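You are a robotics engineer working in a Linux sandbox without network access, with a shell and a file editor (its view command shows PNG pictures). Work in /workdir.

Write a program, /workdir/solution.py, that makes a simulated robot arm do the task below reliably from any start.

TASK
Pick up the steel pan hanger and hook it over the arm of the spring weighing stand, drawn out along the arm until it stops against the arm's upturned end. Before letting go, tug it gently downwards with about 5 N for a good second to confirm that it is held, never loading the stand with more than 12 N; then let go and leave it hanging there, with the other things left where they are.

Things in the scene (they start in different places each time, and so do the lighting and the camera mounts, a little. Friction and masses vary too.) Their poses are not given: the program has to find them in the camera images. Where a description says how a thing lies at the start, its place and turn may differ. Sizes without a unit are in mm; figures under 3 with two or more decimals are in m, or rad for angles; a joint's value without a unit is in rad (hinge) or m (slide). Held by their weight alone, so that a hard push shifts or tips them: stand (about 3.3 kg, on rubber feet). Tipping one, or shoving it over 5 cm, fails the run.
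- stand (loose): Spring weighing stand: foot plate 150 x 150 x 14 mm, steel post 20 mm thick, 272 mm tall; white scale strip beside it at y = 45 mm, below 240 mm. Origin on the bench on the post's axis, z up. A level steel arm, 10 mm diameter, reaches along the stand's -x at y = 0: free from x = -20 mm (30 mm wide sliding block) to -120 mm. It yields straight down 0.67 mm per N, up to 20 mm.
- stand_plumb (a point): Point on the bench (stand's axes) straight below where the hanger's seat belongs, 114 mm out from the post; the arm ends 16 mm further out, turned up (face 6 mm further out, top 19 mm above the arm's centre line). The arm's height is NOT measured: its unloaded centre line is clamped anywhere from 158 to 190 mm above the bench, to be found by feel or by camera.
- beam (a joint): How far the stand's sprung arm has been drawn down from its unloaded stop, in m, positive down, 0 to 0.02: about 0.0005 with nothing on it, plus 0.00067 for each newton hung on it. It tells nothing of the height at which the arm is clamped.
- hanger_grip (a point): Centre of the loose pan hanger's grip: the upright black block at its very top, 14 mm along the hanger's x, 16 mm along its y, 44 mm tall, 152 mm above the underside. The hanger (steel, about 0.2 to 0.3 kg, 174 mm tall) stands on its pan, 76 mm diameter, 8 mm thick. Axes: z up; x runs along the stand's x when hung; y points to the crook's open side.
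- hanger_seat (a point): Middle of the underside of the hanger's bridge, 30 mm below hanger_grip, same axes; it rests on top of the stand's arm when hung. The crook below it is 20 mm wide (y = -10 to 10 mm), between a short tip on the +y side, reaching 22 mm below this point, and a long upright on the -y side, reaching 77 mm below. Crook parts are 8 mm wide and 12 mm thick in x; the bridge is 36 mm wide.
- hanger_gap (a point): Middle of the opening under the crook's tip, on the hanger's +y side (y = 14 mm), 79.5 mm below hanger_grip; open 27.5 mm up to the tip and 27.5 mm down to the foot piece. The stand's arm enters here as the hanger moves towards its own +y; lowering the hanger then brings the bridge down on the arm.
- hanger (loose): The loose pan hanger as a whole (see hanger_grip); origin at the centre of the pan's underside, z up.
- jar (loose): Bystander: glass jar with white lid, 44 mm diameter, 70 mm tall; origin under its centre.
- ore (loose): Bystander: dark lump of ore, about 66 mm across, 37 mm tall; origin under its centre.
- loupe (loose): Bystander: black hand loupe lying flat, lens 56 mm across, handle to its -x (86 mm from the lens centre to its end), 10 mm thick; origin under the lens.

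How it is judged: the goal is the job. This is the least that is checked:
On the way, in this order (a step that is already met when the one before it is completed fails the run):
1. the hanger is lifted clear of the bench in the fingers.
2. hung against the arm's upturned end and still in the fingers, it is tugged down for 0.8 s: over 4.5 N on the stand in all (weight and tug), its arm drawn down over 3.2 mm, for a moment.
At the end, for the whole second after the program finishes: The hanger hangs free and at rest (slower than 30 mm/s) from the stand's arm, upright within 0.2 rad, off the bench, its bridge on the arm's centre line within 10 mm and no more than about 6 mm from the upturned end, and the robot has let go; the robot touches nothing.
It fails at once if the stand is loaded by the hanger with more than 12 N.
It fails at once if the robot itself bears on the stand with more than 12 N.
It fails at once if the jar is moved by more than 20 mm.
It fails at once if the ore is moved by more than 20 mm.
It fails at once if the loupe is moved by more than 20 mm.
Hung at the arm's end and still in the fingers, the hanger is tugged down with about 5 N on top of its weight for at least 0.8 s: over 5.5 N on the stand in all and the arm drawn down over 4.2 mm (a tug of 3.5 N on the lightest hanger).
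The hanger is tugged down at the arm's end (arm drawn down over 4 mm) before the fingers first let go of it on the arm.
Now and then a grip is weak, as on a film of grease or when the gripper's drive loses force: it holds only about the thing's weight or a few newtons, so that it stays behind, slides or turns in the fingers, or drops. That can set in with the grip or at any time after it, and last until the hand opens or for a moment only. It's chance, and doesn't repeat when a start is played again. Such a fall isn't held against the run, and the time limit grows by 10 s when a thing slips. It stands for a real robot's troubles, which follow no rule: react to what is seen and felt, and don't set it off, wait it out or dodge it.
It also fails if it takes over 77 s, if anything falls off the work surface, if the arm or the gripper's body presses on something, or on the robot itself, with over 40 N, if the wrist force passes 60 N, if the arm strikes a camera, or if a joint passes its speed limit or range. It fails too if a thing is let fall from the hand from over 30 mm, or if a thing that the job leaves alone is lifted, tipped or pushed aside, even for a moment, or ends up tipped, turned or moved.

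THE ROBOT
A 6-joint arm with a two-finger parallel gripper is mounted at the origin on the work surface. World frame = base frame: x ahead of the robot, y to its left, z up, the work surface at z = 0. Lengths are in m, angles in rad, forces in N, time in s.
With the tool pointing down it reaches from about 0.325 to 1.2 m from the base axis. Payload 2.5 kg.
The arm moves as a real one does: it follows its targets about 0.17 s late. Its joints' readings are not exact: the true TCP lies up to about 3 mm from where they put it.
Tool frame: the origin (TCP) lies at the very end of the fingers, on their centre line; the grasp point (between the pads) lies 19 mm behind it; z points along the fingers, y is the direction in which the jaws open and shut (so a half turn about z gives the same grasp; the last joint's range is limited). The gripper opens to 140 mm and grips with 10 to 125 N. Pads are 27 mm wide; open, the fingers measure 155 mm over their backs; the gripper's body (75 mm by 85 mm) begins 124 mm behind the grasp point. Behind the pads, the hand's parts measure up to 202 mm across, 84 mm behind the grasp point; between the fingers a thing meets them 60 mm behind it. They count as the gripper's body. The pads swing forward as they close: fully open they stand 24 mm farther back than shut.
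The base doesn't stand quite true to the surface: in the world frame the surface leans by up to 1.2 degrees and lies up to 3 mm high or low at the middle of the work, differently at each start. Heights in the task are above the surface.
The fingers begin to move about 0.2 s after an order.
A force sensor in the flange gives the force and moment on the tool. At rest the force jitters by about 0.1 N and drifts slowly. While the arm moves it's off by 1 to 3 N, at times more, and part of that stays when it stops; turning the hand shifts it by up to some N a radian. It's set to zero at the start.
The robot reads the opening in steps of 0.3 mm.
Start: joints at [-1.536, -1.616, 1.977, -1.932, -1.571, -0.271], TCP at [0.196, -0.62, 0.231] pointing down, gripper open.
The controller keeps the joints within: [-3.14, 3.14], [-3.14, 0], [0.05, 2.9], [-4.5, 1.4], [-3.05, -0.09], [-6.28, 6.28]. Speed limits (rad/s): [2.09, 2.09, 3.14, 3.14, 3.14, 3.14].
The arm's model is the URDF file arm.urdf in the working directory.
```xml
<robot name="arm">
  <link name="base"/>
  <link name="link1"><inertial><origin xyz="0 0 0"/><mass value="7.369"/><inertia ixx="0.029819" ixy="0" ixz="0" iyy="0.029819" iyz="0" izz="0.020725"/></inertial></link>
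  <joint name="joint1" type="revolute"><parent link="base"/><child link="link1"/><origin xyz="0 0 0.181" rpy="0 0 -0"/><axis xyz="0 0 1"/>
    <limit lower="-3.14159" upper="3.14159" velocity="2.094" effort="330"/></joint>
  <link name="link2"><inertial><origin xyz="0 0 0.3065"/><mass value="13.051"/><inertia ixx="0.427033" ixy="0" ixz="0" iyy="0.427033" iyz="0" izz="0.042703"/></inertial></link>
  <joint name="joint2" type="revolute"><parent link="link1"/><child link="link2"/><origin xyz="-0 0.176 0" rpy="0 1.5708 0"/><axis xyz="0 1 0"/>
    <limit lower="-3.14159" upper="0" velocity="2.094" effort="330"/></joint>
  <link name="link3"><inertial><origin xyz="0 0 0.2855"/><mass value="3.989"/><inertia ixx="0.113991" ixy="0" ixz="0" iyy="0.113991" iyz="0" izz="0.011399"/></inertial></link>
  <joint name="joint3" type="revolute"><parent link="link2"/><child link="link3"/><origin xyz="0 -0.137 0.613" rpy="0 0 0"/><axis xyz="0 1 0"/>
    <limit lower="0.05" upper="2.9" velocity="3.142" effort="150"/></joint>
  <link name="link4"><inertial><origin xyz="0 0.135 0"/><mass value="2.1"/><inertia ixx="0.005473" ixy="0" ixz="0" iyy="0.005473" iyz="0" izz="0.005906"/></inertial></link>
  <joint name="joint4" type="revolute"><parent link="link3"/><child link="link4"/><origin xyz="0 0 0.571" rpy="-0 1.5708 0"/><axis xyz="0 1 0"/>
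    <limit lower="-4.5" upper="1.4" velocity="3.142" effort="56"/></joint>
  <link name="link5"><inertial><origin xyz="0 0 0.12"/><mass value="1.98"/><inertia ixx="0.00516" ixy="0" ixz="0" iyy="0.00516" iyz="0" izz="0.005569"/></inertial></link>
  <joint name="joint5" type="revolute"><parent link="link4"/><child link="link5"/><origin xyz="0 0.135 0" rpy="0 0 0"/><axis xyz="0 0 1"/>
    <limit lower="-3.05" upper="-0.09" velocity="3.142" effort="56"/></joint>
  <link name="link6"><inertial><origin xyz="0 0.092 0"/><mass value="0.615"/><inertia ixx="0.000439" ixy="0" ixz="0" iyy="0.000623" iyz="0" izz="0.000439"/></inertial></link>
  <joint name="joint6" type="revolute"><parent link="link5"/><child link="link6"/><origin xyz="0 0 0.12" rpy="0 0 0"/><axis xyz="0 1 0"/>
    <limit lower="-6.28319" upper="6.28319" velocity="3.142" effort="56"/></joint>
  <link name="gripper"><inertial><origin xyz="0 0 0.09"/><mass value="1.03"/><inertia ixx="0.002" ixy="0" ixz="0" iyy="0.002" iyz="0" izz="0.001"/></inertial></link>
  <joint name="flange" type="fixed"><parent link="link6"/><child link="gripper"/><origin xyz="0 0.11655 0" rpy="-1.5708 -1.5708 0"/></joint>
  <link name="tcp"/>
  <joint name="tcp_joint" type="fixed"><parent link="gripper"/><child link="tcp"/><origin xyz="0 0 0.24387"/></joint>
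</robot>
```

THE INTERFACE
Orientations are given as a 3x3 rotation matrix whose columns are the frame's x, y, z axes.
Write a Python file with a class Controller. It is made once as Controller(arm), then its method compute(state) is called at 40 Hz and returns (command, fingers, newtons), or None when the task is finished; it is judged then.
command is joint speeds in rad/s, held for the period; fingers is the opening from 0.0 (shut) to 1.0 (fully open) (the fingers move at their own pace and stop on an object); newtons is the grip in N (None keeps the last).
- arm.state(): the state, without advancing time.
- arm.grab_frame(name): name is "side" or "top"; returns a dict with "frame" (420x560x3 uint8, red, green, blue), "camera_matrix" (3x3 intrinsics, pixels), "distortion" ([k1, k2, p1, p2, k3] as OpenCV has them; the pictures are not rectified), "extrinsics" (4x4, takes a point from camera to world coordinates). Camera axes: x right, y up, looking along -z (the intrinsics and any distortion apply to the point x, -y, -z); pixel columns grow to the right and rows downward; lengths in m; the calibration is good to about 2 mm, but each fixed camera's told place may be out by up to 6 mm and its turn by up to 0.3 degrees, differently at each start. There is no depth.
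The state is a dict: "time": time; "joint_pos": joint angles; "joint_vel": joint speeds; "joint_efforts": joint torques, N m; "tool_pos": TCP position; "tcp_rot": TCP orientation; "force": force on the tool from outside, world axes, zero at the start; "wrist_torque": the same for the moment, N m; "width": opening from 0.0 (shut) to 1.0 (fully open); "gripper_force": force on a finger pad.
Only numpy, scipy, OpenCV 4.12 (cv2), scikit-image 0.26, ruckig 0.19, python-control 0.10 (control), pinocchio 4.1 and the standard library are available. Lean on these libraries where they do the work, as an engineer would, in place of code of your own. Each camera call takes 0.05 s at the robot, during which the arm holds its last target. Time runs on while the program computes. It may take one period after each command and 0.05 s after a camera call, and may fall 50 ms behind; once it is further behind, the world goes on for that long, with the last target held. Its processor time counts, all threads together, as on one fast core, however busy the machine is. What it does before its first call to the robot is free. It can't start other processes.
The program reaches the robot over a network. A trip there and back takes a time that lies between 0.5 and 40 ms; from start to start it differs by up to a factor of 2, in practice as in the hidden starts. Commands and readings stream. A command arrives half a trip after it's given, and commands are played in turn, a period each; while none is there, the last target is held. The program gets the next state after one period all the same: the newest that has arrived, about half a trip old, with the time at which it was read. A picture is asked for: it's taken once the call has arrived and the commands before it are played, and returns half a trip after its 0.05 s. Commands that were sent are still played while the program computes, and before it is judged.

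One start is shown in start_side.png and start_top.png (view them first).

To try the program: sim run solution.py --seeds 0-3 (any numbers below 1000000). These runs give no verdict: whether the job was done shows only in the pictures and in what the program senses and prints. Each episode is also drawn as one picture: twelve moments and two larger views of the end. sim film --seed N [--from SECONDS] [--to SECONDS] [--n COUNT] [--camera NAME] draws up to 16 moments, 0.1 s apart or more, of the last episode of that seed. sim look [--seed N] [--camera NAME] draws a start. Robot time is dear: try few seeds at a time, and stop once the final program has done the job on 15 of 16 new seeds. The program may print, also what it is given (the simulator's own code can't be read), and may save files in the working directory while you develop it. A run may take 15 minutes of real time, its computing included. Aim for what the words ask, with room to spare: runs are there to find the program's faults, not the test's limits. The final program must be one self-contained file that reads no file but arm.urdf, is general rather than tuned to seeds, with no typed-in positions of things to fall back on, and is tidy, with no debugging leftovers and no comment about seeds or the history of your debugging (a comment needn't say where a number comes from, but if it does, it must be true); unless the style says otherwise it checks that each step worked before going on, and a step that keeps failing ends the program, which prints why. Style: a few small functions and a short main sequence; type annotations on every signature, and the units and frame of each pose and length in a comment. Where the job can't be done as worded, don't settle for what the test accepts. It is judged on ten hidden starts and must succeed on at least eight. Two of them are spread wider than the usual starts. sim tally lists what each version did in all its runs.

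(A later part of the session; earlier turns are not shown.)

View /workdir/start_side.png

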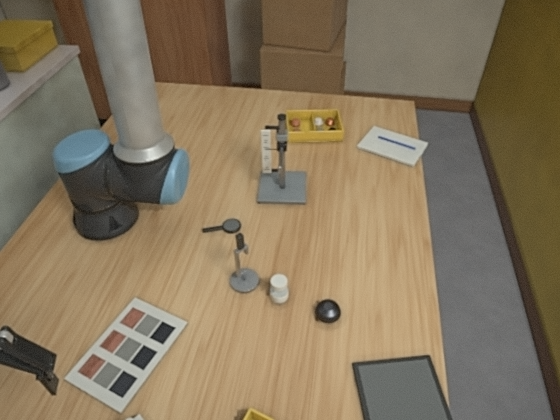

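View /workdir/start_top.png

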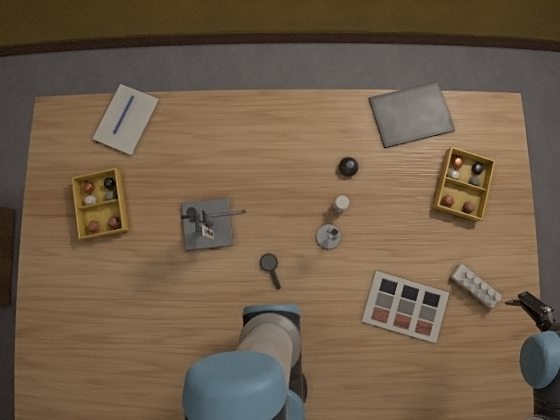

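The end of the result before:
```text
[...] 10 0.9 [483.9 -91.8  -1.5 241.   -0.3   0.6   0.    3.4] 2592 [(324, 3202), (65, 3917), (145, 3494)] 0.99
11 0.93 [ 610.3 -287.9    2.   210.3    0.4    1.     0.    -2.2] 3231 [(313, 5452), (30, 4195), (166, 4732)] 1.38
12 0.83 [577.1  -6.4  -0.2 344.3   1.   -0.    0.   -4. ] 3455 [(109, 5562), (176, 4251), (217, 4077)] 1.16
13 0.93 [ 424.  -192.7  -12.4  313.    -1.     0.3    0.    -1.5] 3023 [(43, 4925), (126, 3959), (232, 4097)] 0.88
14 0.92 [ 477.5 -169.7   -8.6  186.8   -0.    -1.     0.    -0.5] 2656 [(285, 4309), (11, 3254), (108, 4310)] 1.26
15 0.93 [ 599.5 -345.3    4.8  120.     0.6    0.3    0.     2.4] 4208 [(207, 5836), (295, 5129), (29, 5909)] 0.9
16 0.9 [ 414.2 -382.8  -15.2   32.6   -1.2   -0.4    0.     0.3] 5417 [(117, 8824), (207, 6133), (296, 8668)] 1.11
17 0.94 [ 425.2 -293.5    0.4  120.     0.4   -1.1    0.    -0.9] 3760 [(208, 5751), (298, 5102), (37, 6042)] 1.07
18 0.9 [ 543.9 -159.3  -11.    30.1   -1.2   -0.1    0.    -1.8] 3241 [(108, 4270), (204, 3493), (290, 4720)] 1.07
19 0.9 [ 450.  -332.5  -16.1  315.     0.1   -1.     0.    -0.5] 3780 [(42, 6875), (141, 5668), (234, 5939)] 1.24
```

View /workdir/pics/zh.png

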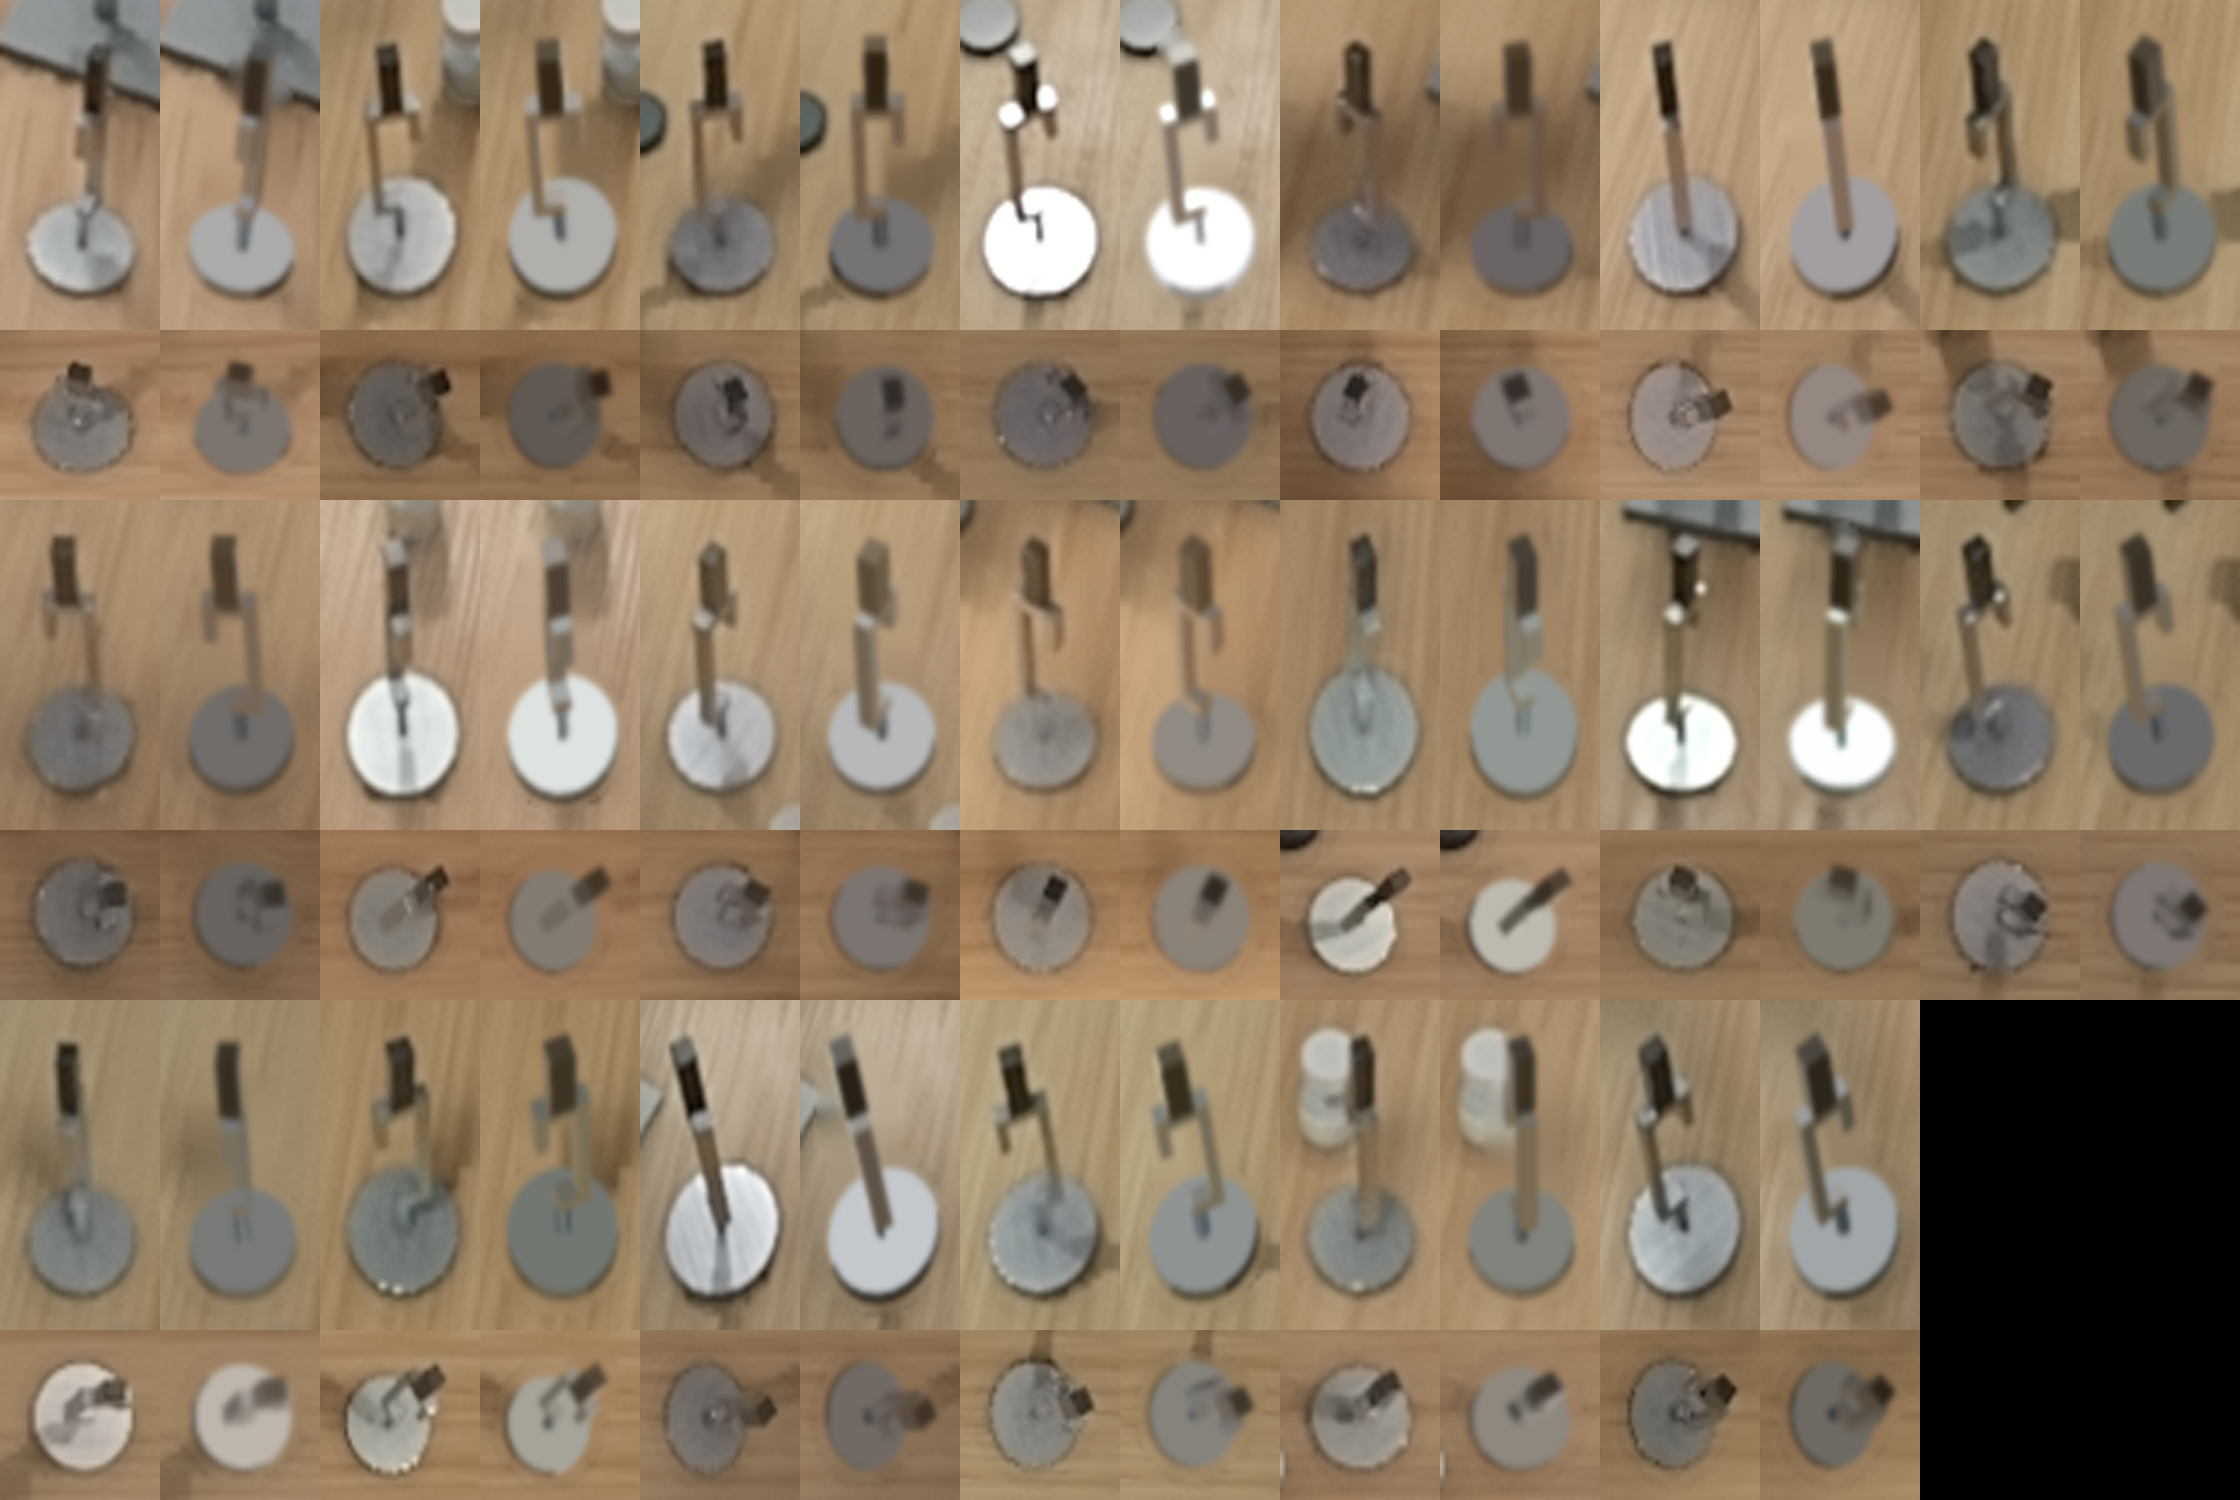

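```bash
cd /workdir; cat > solution.py <<'E'
"""Hook the pan hanger over the weighing stand's arm, draw it out, tug it and let go.

Units are m, rad, N and s, and the frame is the world's, unless a comment says otherwise.
A *pose* is [x, y, z, yaw, pitch, roll, arm height, miss]; the last but one only matters for
the stand, and miss is half the distance along x by which the two cameras disagree.
A *hand pose* is [x, y, z, yaw] of the TCP with the fingers pointing straight down.
"""
from __future__ import annotations

from collections import deque
from typing import Any, Generator, Sequence

import cv2
import numpy as np
import pinocchio as pin
from ruckig import InputParameter, Ruckig, Synchronization, Trajectory
from scipy.spatial.transform import Rotation

cv2.setNumThreads(1)

Array = np.ndarray
Span = tuple[float, float]
Faces = list[tuple[str, Array]]
Command = tuple[Array, float, float]
Steps = Generator[Command, None, Any]

MM = 1e-3
DT = 0.025
X, Y, Z, YAW, PITCH, ROLL, HEIGHT, MISS = range(8)
UP = np.array([0.0, 0.0, 1.0])


class Failed(Exception):
    """A step did not work."""


# ---------------------------------------------------------------- shapes

def prism(paint: str, ring: Array, span: Span, axis: int) -> Faces:
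    """Faces (shade name, corners in m) of an outline drawn out along an axis; sizes in mm."""
    n = len(ring)
    low, high = (np.roll(np.c_[ring, np.full(n, s)], axis + 1, 1) * MM for s in span)
    walls = [(f"{paint} {i * min(n, 6) // n}", np.array([low[i - 1], low[i], high[i], high[i - 1]]))
             for i in range(n)]
    return [(f"{paint} low", low[::-1]), (f"{paint} high", high), *walls]


def box(paint: str, x: Span, y: Span, z: Span) -> Faces:
    """A box between the given bounds (mm, the thing's frame)."""
    return prism(paint, np.array([[x[0], y[0]], [x[1], y[0]], [x[1], y[1]], [x[0], y[1]]]), z, Z)


def rod(paint: str, radius: float, span: Span, sides: int, axis: int = Z, at: Span = (0, 0)) -> Faces:
    """A round bar along an axis (mm, the thing's frame)."""
    turn = np.arange(sides) * 2 * np.pi / sides
    return prism(paint, radius * np.c_[np.cos(turn), np.sin(turn)] + at, span, axis)


class Shape:
    """Convex parts in painting order. Parts named ^... are measured from the arm's height."""

    def __init__(self, *parts: Faces) -> None:
        faces = [face for part in parts for face in part]
        self.shade = (np.unique([name for name, _ in faces], return_inverse=True)[1] + 1).tolist()
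        self.corners = np.vstack([corners for _, corners in faces])  # m, the thing's frame
        self.ends = np.cumsum([len(corners) for _, corners in faces])
        self.starts = np.r_[0, self.ends[:-1]]
        self.lift = np.outer([name[0] == "^" for name, corners in faces for _ in corners], UP)


HANGER = Shape(
    rod("pan", 38, (0, 8), 24), rod("stem", 4, (8, 37), 6),
    box("crook", (-6, 6), (-18, 4), (37, 45)), box("crook", (-6, 6), (-18, -10), (45, 122)),
    box("crook", (-6, 6), (10, 18), (100, 122)), box("crook", (-6, 6), (-18, 18), (122, 130)),
    box("grip", (-7, 7), (-8, 8), (130, 174)))
STAND = Shape(
    box("plate", (-65, 85), (-75, 75), (0, 14)), box("stay", (-7, 1), (10, 48), (82, 88)),
    rod("post", 10, (14, 160), 12), box("stay", (-7, 1), (10, 48), (233, 239)),
    box("strip", (-22, -16), (32, 58), (90, 236)), box("^block", (-20, 11), (-15, 15), (-8, 6)),
    box("^clamp", (-12, 19), (-15, 15), (19, 42)), rod("post", 10, (225, 266), 12),
    rod("cap", 13, (265, 272), 12), rod("^arm", 5, (-125, -20), 6, axis=X),
    rod("^end", 5, (-5, 19), 6, at=(-125, 0)))


def locate(pose: Array, points: Array | Sequence[float]) -> Array:
    """World position (m) of points given in a thing's frame (m)."""
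    return Rotation.from_euler("ZYX", pose[YAW:HEIGHT]).apply(points) + pose[:3]


def relative(pose: Array, point: Array) -> Array:
    """Position in a thing's frame (m) of a point given in the world (m)."""
    return Rotation.from_euler("ZYX", pose[YAW:HEIGHT]).inv().apply(point - pose[:3])


def changed(pose: Array, index: int, value: float) -> Array:
    """A copy of a pose with one entry replaced."""
    return np.where(np.arange(len(pose)) == index, value, pose)


def wrap(angle: float, period: float = 2 * np.pi) -> float:
    """The equivalent angle nearest to zero."""
    return (angle + period / 2) % period - period / 2


# ---------------------------------------------------------------- vision

FINE = 4  # subpixels per pixel when rendering
FIT_STEP = np.array([0.7 * MM, 0.7 * MM, 0.7 * MM, 0.01, 0.005, 0.005, MM, 0.7 * MM])
HANGER_STEP = changed(FIT_STEP, YAW, 0.08)
CELL = 4 * MM  # of the bench map
BENCH_X, BENCH_Y = np.mgrid[0.25:1.0:CELL, -0.6:0.6:CELL]
NEAR_X, NEAR_Y = np.mgrid[-35:36, -35:36] * CELL


class View:
    """The mean of a few pictures from one camera, with its calibration."""

    def __init__(self, arm: Any, name: str, count: int = 3) -> None:
        shots = [arm.grab_frame(name) for _ in range(count)]
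        self.image = np.mean([shot["frame"] for shot in shots], 0, dtype=np.float32)
        self.matrix, self.distortion = shots[0]["camera_matrix"], shots[0]["distortion"]
        self.centre = shots[0]["extrinsics"][:3, 3]  # m, world
        self.axes = shots[0]["extrinsics"][:3, :3] * [1, -1, -1]
        self.miss = np.array([1.0 if name == "side" else -1.0, 0.0, 0.0])

    def project(self, points: Array) -> Array:
        """Pixels of world points (m)."""
        local = (points - self.centre) @ self.axes
        flat = local[..., :2] / local[..., 2:]
        r2 = (flat ** 2).sum(-1, keepdims=True)
        k1, k2, _, _, k3 = self.distortion
        return flat * (1 + r2 * (k1 + r2 * (k2 + r2 * k3))) * np.diag(self.matrix)[:2] + self.matrix[:2, 2]

    def greyness(self, height: float) -> Array:
        """Map of the level plane at this height (m): 0 for wood, 1 for grey things."""
        pixels = self.project(np.dstack([BENCH_X, BENCH_Y, np.full_like(BENCH_X, height)]))
        flat = cv2.remap(self.image, pixels.astype(np.float32), None, cv2.INTER_LINEAR,
                         borderMode=cv2.BORDER_REPLICATE)
        warmth = np.clip(600 * (flat[..., 0] - flat[..., 2]) / (flat.sum(2) + 20), 0, 255)
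        wood = np.maximum(cv2.medianBlur(warmth.astype(np.uint8), 91), 0.7 * np.median(warmth))
        return np.clip(2 - 2.5 * warmth / wood, 0, 1).astype(np.float32)


def blur(image: Array, sigma: float = 0.75) -> Array:
    """Soften an image by sigma pixels."""
    return cv2.GaussianBlur(image, (5, 5), sigma)


class Patch:
    """The part of a view that a shape may cover, for comparing with renderings of the shape."""

    def __init__(self, view: View, shape: Shape, poses: Sequence[Array], margin: int = 3,
                 empty: View | None = None) -> None:
        """Covers all the poses and a margin (pixels); the background is from empty, or painted in."""
        self.view, self.shape = view, shape
        pixels = np.vstack([self.outline(pose) for pose in poses]).astype(int)
        self.corner = np.maximum(pixels.min(0) - margin - 4, 0)
        far = pixels.max(0) + margin + 5
        window = np.s_[self.corner[1]:far[1], self.corner[0]:far[0]]
        crop = view.image[window]
        self.rows, self.cols = crop.shape[:2]
        row, col = np.indices((self.rows * FINE, self.cols * FINE)) // FINE
        self.pixel = (row * self.cols + col).ravel()
        mask = np.any([self.render(pose) for pose in poses], 0)[FINE // 2::FINE, FINE // 2::FINE]
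        mask = cv2.dilate(mask.astype(np.uint8), cv2.getStructuringElement(cv2.MORPH_ELLIPSE, (2 * margin + 1,) * 2))
        behind = empty.image[window] if empty else cv2.inpaint(crop.round().astype(np.uint8), mask, 3, cv2.INPAINT_TELEA)
        self.inside = np.flatnonzero(mask)
        self.behind = blur(behind.astype(np.float32)).reshape(-1, 3)[self.inside]
        self.seen = blur(crop).reshape(-1, 3)[self.inside]

    def outline(self, pose: Array) -> Array:
        """Pixels of the shape's corners."""
        corners = locate(pose, self.shape.corners + self.shape.lift * pose[HEIGHT])
        return self.view.project(corners + self.view.miss * pose[MISS])

    def render(self, pose: Array) -> Array:
        """The shade number seen in each subpixel, 0 for the background."""
        shape = self.shape
        points = (self.outline(pose) - self.corner + 0.5) * FINE - 0.5
        a, b = (points[shape.starts + k] - points[shape.starts] for k in (1, 2))
        points = np.round(points * 16).astype(np.int32)
        shades = np.zeros((self.rows * FINE, self.cols * FINE), np.uint8)
        for face in np.flatnonzero(a[:, 0] * b[:, 1] < a[:, 1] * b[:, 0]):
            cv2.fillConvexPoly(shades, points[shape.starts[face]:shape.ends[face]], shape.shade[face], shift=4)
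        return shades

    def residual(self, pose: Array) -> Array:
        """Picture minus rendering, with each shade given the colour that fits best."""
        shades = self.render(pose).ravel()
        covered = np.flatnonzero(shades)
        used = np.bincount(shades[covered], minlength=2) > 0
        used[1] = True
        n = used.sum()
        cover = np.bincount(self.pixel[covered] * n + (np.cumsum(used) - 1)[shades[covered]],
                            minlength=self.rows * self.cols * n).astype(np.float32) / FINE ** 2
        cover = blur(cover.reshape(self.rows, self.cols, n)).reshape(-1, n)[self.inside]
        wanted = self.seen - self.behind * (1 - cover.sum(1, keepdims=True))
        colours = np.linalg.solve(cover.T @ cover + 0.02 * np.eye(n), cover.T @ wanted + 2).clip(0, 300)
        return self.soften(wanted - cover @ colours)

    @staticmethod
    def soften(difference: Array) -> Array:
        """Brightness and warmth of a colour difference, with outliers played down."""
        error = (difference @ np.array([[1 / 3, 1], [1 / 3, 0], [1 / 3, -1]])).ravel() / 8
        return error / np.sqrt(np.sqrt(1 + error * error / 4))


def misfit(patches: Sequence[Patch], pose: Array) -> float:
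    """How badly a pose explains the pictures."""
    return sum(float(np.square(patch.residual(pose)).sum()) for patch in patches)


def fit(patches: Sequence[Patch], pose: Array, free: Sequence[int], step: Array, rounds: int = 8) -> Array:
    """Gauss-Newton on the free entries of a pose, with differences wide enough to span subpixels."""
    def residual(trial: Array) -> Array:
        return np.concatenate([patch.residual(trial) for patch in patches])

    basis = np.diag(step)[list(free)]
    error = residual(pose)
    for _ in range(rounds):
        slope = np.array([residual(pose + row) - residual(pose - row) for row in basis]) / 2
        move = -np.linalg.solve(slope @ slope.T + 0.1 * np.eye(len(basis)), slope @ error) @ basis
        trial, after = min(((pose + k * move, residual(pose + k * move)) for k in (1, 2.5)),
                           key=lambda pair: pair[1] @ pair[1])
        if after @ after >= error @ error:
            break
        pose, error = trial, after
    return pose


def spot(views: Sequence[View], templates: Sequence[tuple[Array, Array]], name: str) -> tuple[Array, int]:
    """Rough pose of a flat grey foot, and which (grey area, wood area) template matched it best."""
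    height = 11 * MM
    kernels = [(grey / grey.sum() - wood / wood.sum()).astype(np.float32) for grey, wood in templates]
    scores = np.array([[cv2.filter2D(grey, -1, kernel) for kernel in kernels]
                       for grey in (view.greyness(height) for view in views)])
    agreed = np.mean([[cv2.dilate(s, np.ones((9, 9))) + 0.05 * s for s in maps] for maps in scores], 0)
    best, i, j = np.unravel_index(agreed.argmax(), agreed.shape)
    if agreed.max() < 0.65:
        raise Failed(f"the {name} is not to be seen standing on the bench")
    near = np.s_[max(i - 6, 0):i + 7, max(j - 6, 0):j + 7]
    lhs, rhs = [], []
    for view, maps in zip(views, scores):
        peak = maps[best][near].argmax()
        point = np.array([BENCH_X[near].flat[peak], BENCH_Y[near].flat[peak], height])
        ray = (point - view.centre) / np.linalg.norm(point - view.centre)
        across = np.eye(3) - np.outer(ray, ray)
        lhs.append(np.c_[across, across @ view.miss])
        rhs.append(across @ point)
    x, y, z, miss = np.linalg.lstsq(np.vstack(lhs), np.concatenate(rhs), rcond=None)[0]
    return np.array([x, y, z - height, 0, 0, 0, 0, miss]), int(best)


def find_stand(views: Sequence[View]) -> Array:
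    """The stand's pose as the cameras see it."""
    yaws = np.radians(np.arange(0, 90, 7.5))
    reach = [np.maximum(abs(np.cos(a) * NEAR_X + np.sin(a) * NEAR_Y),
                        abs(np.cos(a) * NEAR_Y - np.sin(a) * NEAR_X)) for a in yaws]
    plate, best = spot(views, [((r > 0.04) & (r < 0.073), (r > 0.079) & (r < 0.097)) for r in reach], "stand")
    plate[HEIGHT] = 174 * MM
    turns = [changed(plate, YAW, yaws[best] + k * np.pi / 2) for k in range(4)]
    turns = [np.r_[locate(turn, [-10 * MM, 0, 0]), turn[3:]] for turn in turns]
    patches = [Patch(view, STAND, turns, 4) for view in views]
    turns = [fit(patches, turn, [X, Y, YAW], FIT_STEP, 2) for turn in turns]
    pose = min(turns, key=lambda turn: misfit(patches, turn))
    for free in ([X, Y, Z, YAW, PITCH, ROLL, MISS], range(8)):
        heights = [changed(pose, HEIGHT, height) for height in np.arange(156, 194, 3) * MM]
        patches = [Patch(view, STAND, heights[::4], 4) for view in views]
        pose = fit(patches, min(heights, key=lambda trial: misfit(patches, trial)), free, FIT_STEP)
    return pose


def find_hanger(views: Sequence[View]) -> Array:
    """The standing hanger's pose as the cameras see it."""
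    r = np.hypot(NEAR_X, NEAR_Y)
    pose, _ = spot(views, [((r > 0.025) & (r < 0.037), (r > 0.04) & (r < 0.05))], "hanger")
    pose[Z] += 3 * MM
    for yaws in (np.arange(0, 360, 45), np.arange(0, 360, 15)):
        turns = [changed(pose, YAW, yaw) for yaw in np.radians(yaws)]
        patches = [Patch(view, HANGER, turns) for view in views]
        turns.sort(key=lambda turn: misfit(patches, turn))
        turns = [fit(patches, turn, [X, Y, Z, YAW, PITCH, ROLL, MISS], HANGER_STEP, 4)
                 for turn in turns[:len(turns) // 6]]
        pose = min(turns, key=lambda turn: misfit(patches, turn))
    return pose


# ---------------------------------------------------------------- motion

class Robot:
    """Straight-line moves of the downward hand; each is a generator of commands."""

    def __init__(self, state: dict) -> None:
        self.model = pin.buildModelFromUrdf("arm.urdf")
        self.data = self.model.createData()
        self.tcp = self.model.getFrameId("tcp")
        self.joints = np.array(state["joint_pos"])  # the target that the commands add up to
        rot = state["tcp_rot"]
        self.hand = np.r_[state["tool_pos"], np.arctan2(rot[1, 0], rot[0, 0])]  # target hand pose
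        self.opening, self.grip = 0.14, 60.0  # m, N
        self.forces: deque[Array] = deque(maxlen=12)
        self.sense(state)

    def sense(self, state: dict) -> None:
        """Take in a new state."""
        self.state = state
        self.forces.append(np.array(state["force"]))

    def force(self, count: int = 3) -> Array:
        """Mean of the latest force readings (N, world)."""
        return np.mean(list(self.forces)[-count:], 0)

    def width(self) -> float:
        """The fingers' opening (m)."""
        return 0.14 * self.state["width"]

    def command(self, hand: Array) -> Command:
        """The command that takes the target to a nearby hand pose in one period."""
        rot = pin.rpy.rpyToMatrix(np.pi, 0.0, hand[YAW])
        joints = self.joints.copy()
        for _ in range(3):
            jacobian = pin.computeFrameJacobian(self.model, self.data, joints, self.tcp, pin.LOCAL_WORLD_ALIGNED)
            now = pin.updateFramePlacement(self.model, self.data, self.tcp)
            joints += np.linalg.solve(jacobian, np.r_[hand[:3] - now.translation, pin.log3(rot @ now.rotation.T)])
        speeds = (joints - self.joints) / DT
        self.joints, self.hand = joints, np.array(hand)
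        return speeds, self.opening / 0.14, self.grip

    def wait(self, seconds: float) -> Steps:
        """Hold still."""
        for _ in range(round(seconds / DT)):
            yield self.command(self.hand)

    def move(self, hand: Array, speed: float) -> Steps:
        """Go straight to a hand pose at up to this speed (m/s) along each axis."""
        plan, path = InputParameter(4), Trajectory(4)
        plan.current_position, plan.target_position = list(self.hand), list(hand)
        plan.max_velocity = [speed] * 3 + [1.6]
        plan.max_acceleration = [0.8] * 3 + [4.0]
        plan.max_jerk = [5.0] * 3 + [25.0]
        plan.synchronization = Synchronization.Phase
        Ruckig(4).calculate(plan, path)
        for time in np.arange(DT, path.duration + DT, DT):
            yield self.command(np.array(path.at_time(min(time, path.duration))[0]))

    def shift(self, offset: Array, speed: float) -> Steps:
        """Move by an offset (m, world) without turning."""
        yield from self.move(self.hand + np.r_[offset, 0], speed)
E
cat > exp1.py <<'E'
import sys,os,pickle,time
sys.path.insert(0,'/workdir')
from solution import *
np.set_printoptions(precision=1,suppress=True,linewidth=200)
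SC=np.array([1e3,1e3,1e3,57.3,57.3,57.3,1e3,1e3])
class Controller:
    def __init__(s,arm): s.arm=arm;s.g=None;s.log=[];s.pics={};s.tag='start'
    def compute(s,st):
        if s.g is None: s.r=Robot(st); s.g=s.run()
        s.r.sense(st); s.log.append((s.tag,s.r.hand.copy(),dict(st)))
        c=next(s.g,None)
        if c is None:
            os.makedirs('logs',exist_ok=True); n=f'logs/{int(time.time())}_{os.getpid()}.pkl'; print(n); pickle.dump((s.log,s.pics,s.est),open(n,'wb'))
        return c
    def snap(s,n):
        s.pics[n]=([View(s.arm,c) for c in('side','top')],s.r.hand.copy()); return s.pics[n][0]
    def probe(s,d,dist,v,thr):
        r=s.r; yield from r.wait(.4); f0=r.force(8)
        for k in range(int(dist/v/DT)):
            yield r.command(r.hand+np.r_[d*v*DT,0])
            if -(r.force()-f0)@d>thr: print(s.tag,'touch',round(k*v*DT*1e3,1),r.force()-f0);break
        else: print(s.tag,'no touch')
        yield from r.wait(.5); print('  after',r.force()-f0)
    def run(s):
        r=s.r;V=s.snap('start');S=find_stand(V);H=find_hanger(V);s.est=(S,H)
        print(S*SC,H*SC)
        dz=(S[Z]+H[Z])/2
        def cor(p):
            ray=p-V[1].centre; return p-ray/ray[2]*dz
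        g=cor(locate(H,[0,0,.152])); yaw=-.7+wrap(H[YAW]+.7,np.pi)
        r.opening=.06
        yield from r.move(np.r_[g+UP*.075,yaw],.4); yield from r.wait(.3); s.snap('hover')
        s.tag='down';yield from r.move(np.r_[g-UP*.010,yaw],.12); yield from r.wait(.3); s.snap('around')
        s.tag='close';r.opening=0; yield from r.wait(1.3); s.snap('closed'); print('width',r.width()*1e3,r.state['gripper_force'])
        s.tag='lift';yield from r.shift(UP*.115,.15); yield from r.wait(.4); s.snap('lifted')
        yaw2=yaw+wrap(S[YAW]-H[YAW])
        at=lambda x,y,z: np.r_[cor(locate(S,[x,y,S[HEIGHT]+z]))+UP*.020,yaw2]  # seat position
        s.tag='carry';yield from r.move(at(-.185,-.045,.045),.2); yield from r.wait(.4); s.snap('via')
        yield from r.move(at(-.09,-.045,.045),.2); yield from r.wait(.4); s.snap('stage')
        s.tag='enter';yield from r.move(at(-.09,-.007,.045),.05)
        ex,ey=locate(S,np.eye(3)[:2])-S[:3]
        s.tag='side';yield from s.probe(ey,.025,.003,2.0); s.snap('touch')
        yield from r.shift(-ey*.006,.05)
        s.tag='lower';yield from r.shift(-UP*.025,.05); yield from s.probe(-UP,.03,.008,2.0)
        yield from r.shift(UP*.004,.05)
        s.tag='draw';yield from s.probe(-ex,.04,.004,2.0); s.snap('end')
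        yield from r.shift(ex*.001,.05)
        s.tag='tug';yield from s.probe(-UP,.02,.004,6.5); yield from r.wait(.8)
        s.tag='ease';yield from r.shift(UP*.004,.02); yield from r.wait(.4)
        s.tag='open';r.opening=.05; yield from r.wait(1.0)
        yield from r.shift(UP*.08,.15); yield from r.wait(.4); s.snap('free'); s.snap('free2')
E
sim run exp1.py --seeds 0-2
```

```text
seed 0: ran (44.78 s, 3.48 s of it while the program computed)
  peaks (forces smoothed over 0.04 s; joint_speed as a share of its limit): {'wrist_N': 5.85, 'joint_speed': 0.52}
  printed:
    [669.9 216.9   4.4  74.7  -0.1  -0.1 183.   -3.7] [669.1  -5.9   0.7 165.3  -0.8  -0.3   0.   -3. ]
    width 13.975 59.27275351488113
    side touch 14.7 [ 2.  -0.2 -0.3]
      after [ 3.6 -0.2 -0.2]
    lower touch 18.4 [-0.5 -0.1  2.1]
      after [-1.1 -0.2  3.6]
    draw touch 28.5 [0.3 2.1 1. ]
      after [1.2 5.2 1.1]
    tug touch 7.8 [-1.5 -0.2  6.7]
      after [-0.8 -0.5  7.2]
    logs/1799220041_8195.pkl
seed 1: ran (47.67 s, 3.9 s of it while the program computed)
  peaks (forces smoothed over 0.04 s; joint_speed as a share of its limit): {'wrist_N': 4.83, 'joint_speed': 0.39}
  printed:
    [610.9 158.8 -17.  107.1   0.    0.8 174.    1. ] [ 450.  -332.9  -15.2  315.8    0.1   -1.     0.    -0.3]
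    width 13.65 58.8822848018026
    side touch 12.2 [ 2.1  0.4 -0.6]
      after [ 3.6  0.5 -1.2]
    lower touch 25.0 [0.2 0.  2. ]
      after [-0.7  0.1  3.8]
    draw no touch
      after [ 0.1  0.4 -0.2]
    tug touch 6.7 [-2.4 -0.1  6.5]
      after [-2.7  0.3  7.4]
    logs/1799220010_8199.pkl
seed 2: ran (45.65 s, 3.68 s of it while the program computed)
  peaks (forces smoothed over 0.04 s; joint_speed as a share of its limit): {'wrist_N': 5.08, 'joint_speed': 0.46}
  printed:
    [512.5 104.9   1.5  77.6  -0.6  -0.2 177.   -0. ] [ 519.8 -249.    -1.   283.8    0.4    0.8    0.     0.8]
    width 13.65 60.02375971555011
    side touch 19.4 [ 1.8 -1.1  0.3]
      after [ 2.7 -1.3  0.3]
    lower touch 15.8 [ 0.  -0.3  2.1]
      after [-0.   0.5  3.7]
    draw touch 26.8 [-0.4  2.2 -0.4]
      after [ 1.2  5.1 -0.2]
    tug touch 6.7 [-2.3  0.3  6.6]
      after [-2.4  0.9  7.6]
    logs/1799220027_8201.pkl
seed 0 drawn, picture: /workdir/pics/film_23_0.png
seed 1 drawn, picture: /workdir/pics/film_23_1.png
seed 2 drawn, picture: /workdir/pics/film_23_2.png
3 run
```

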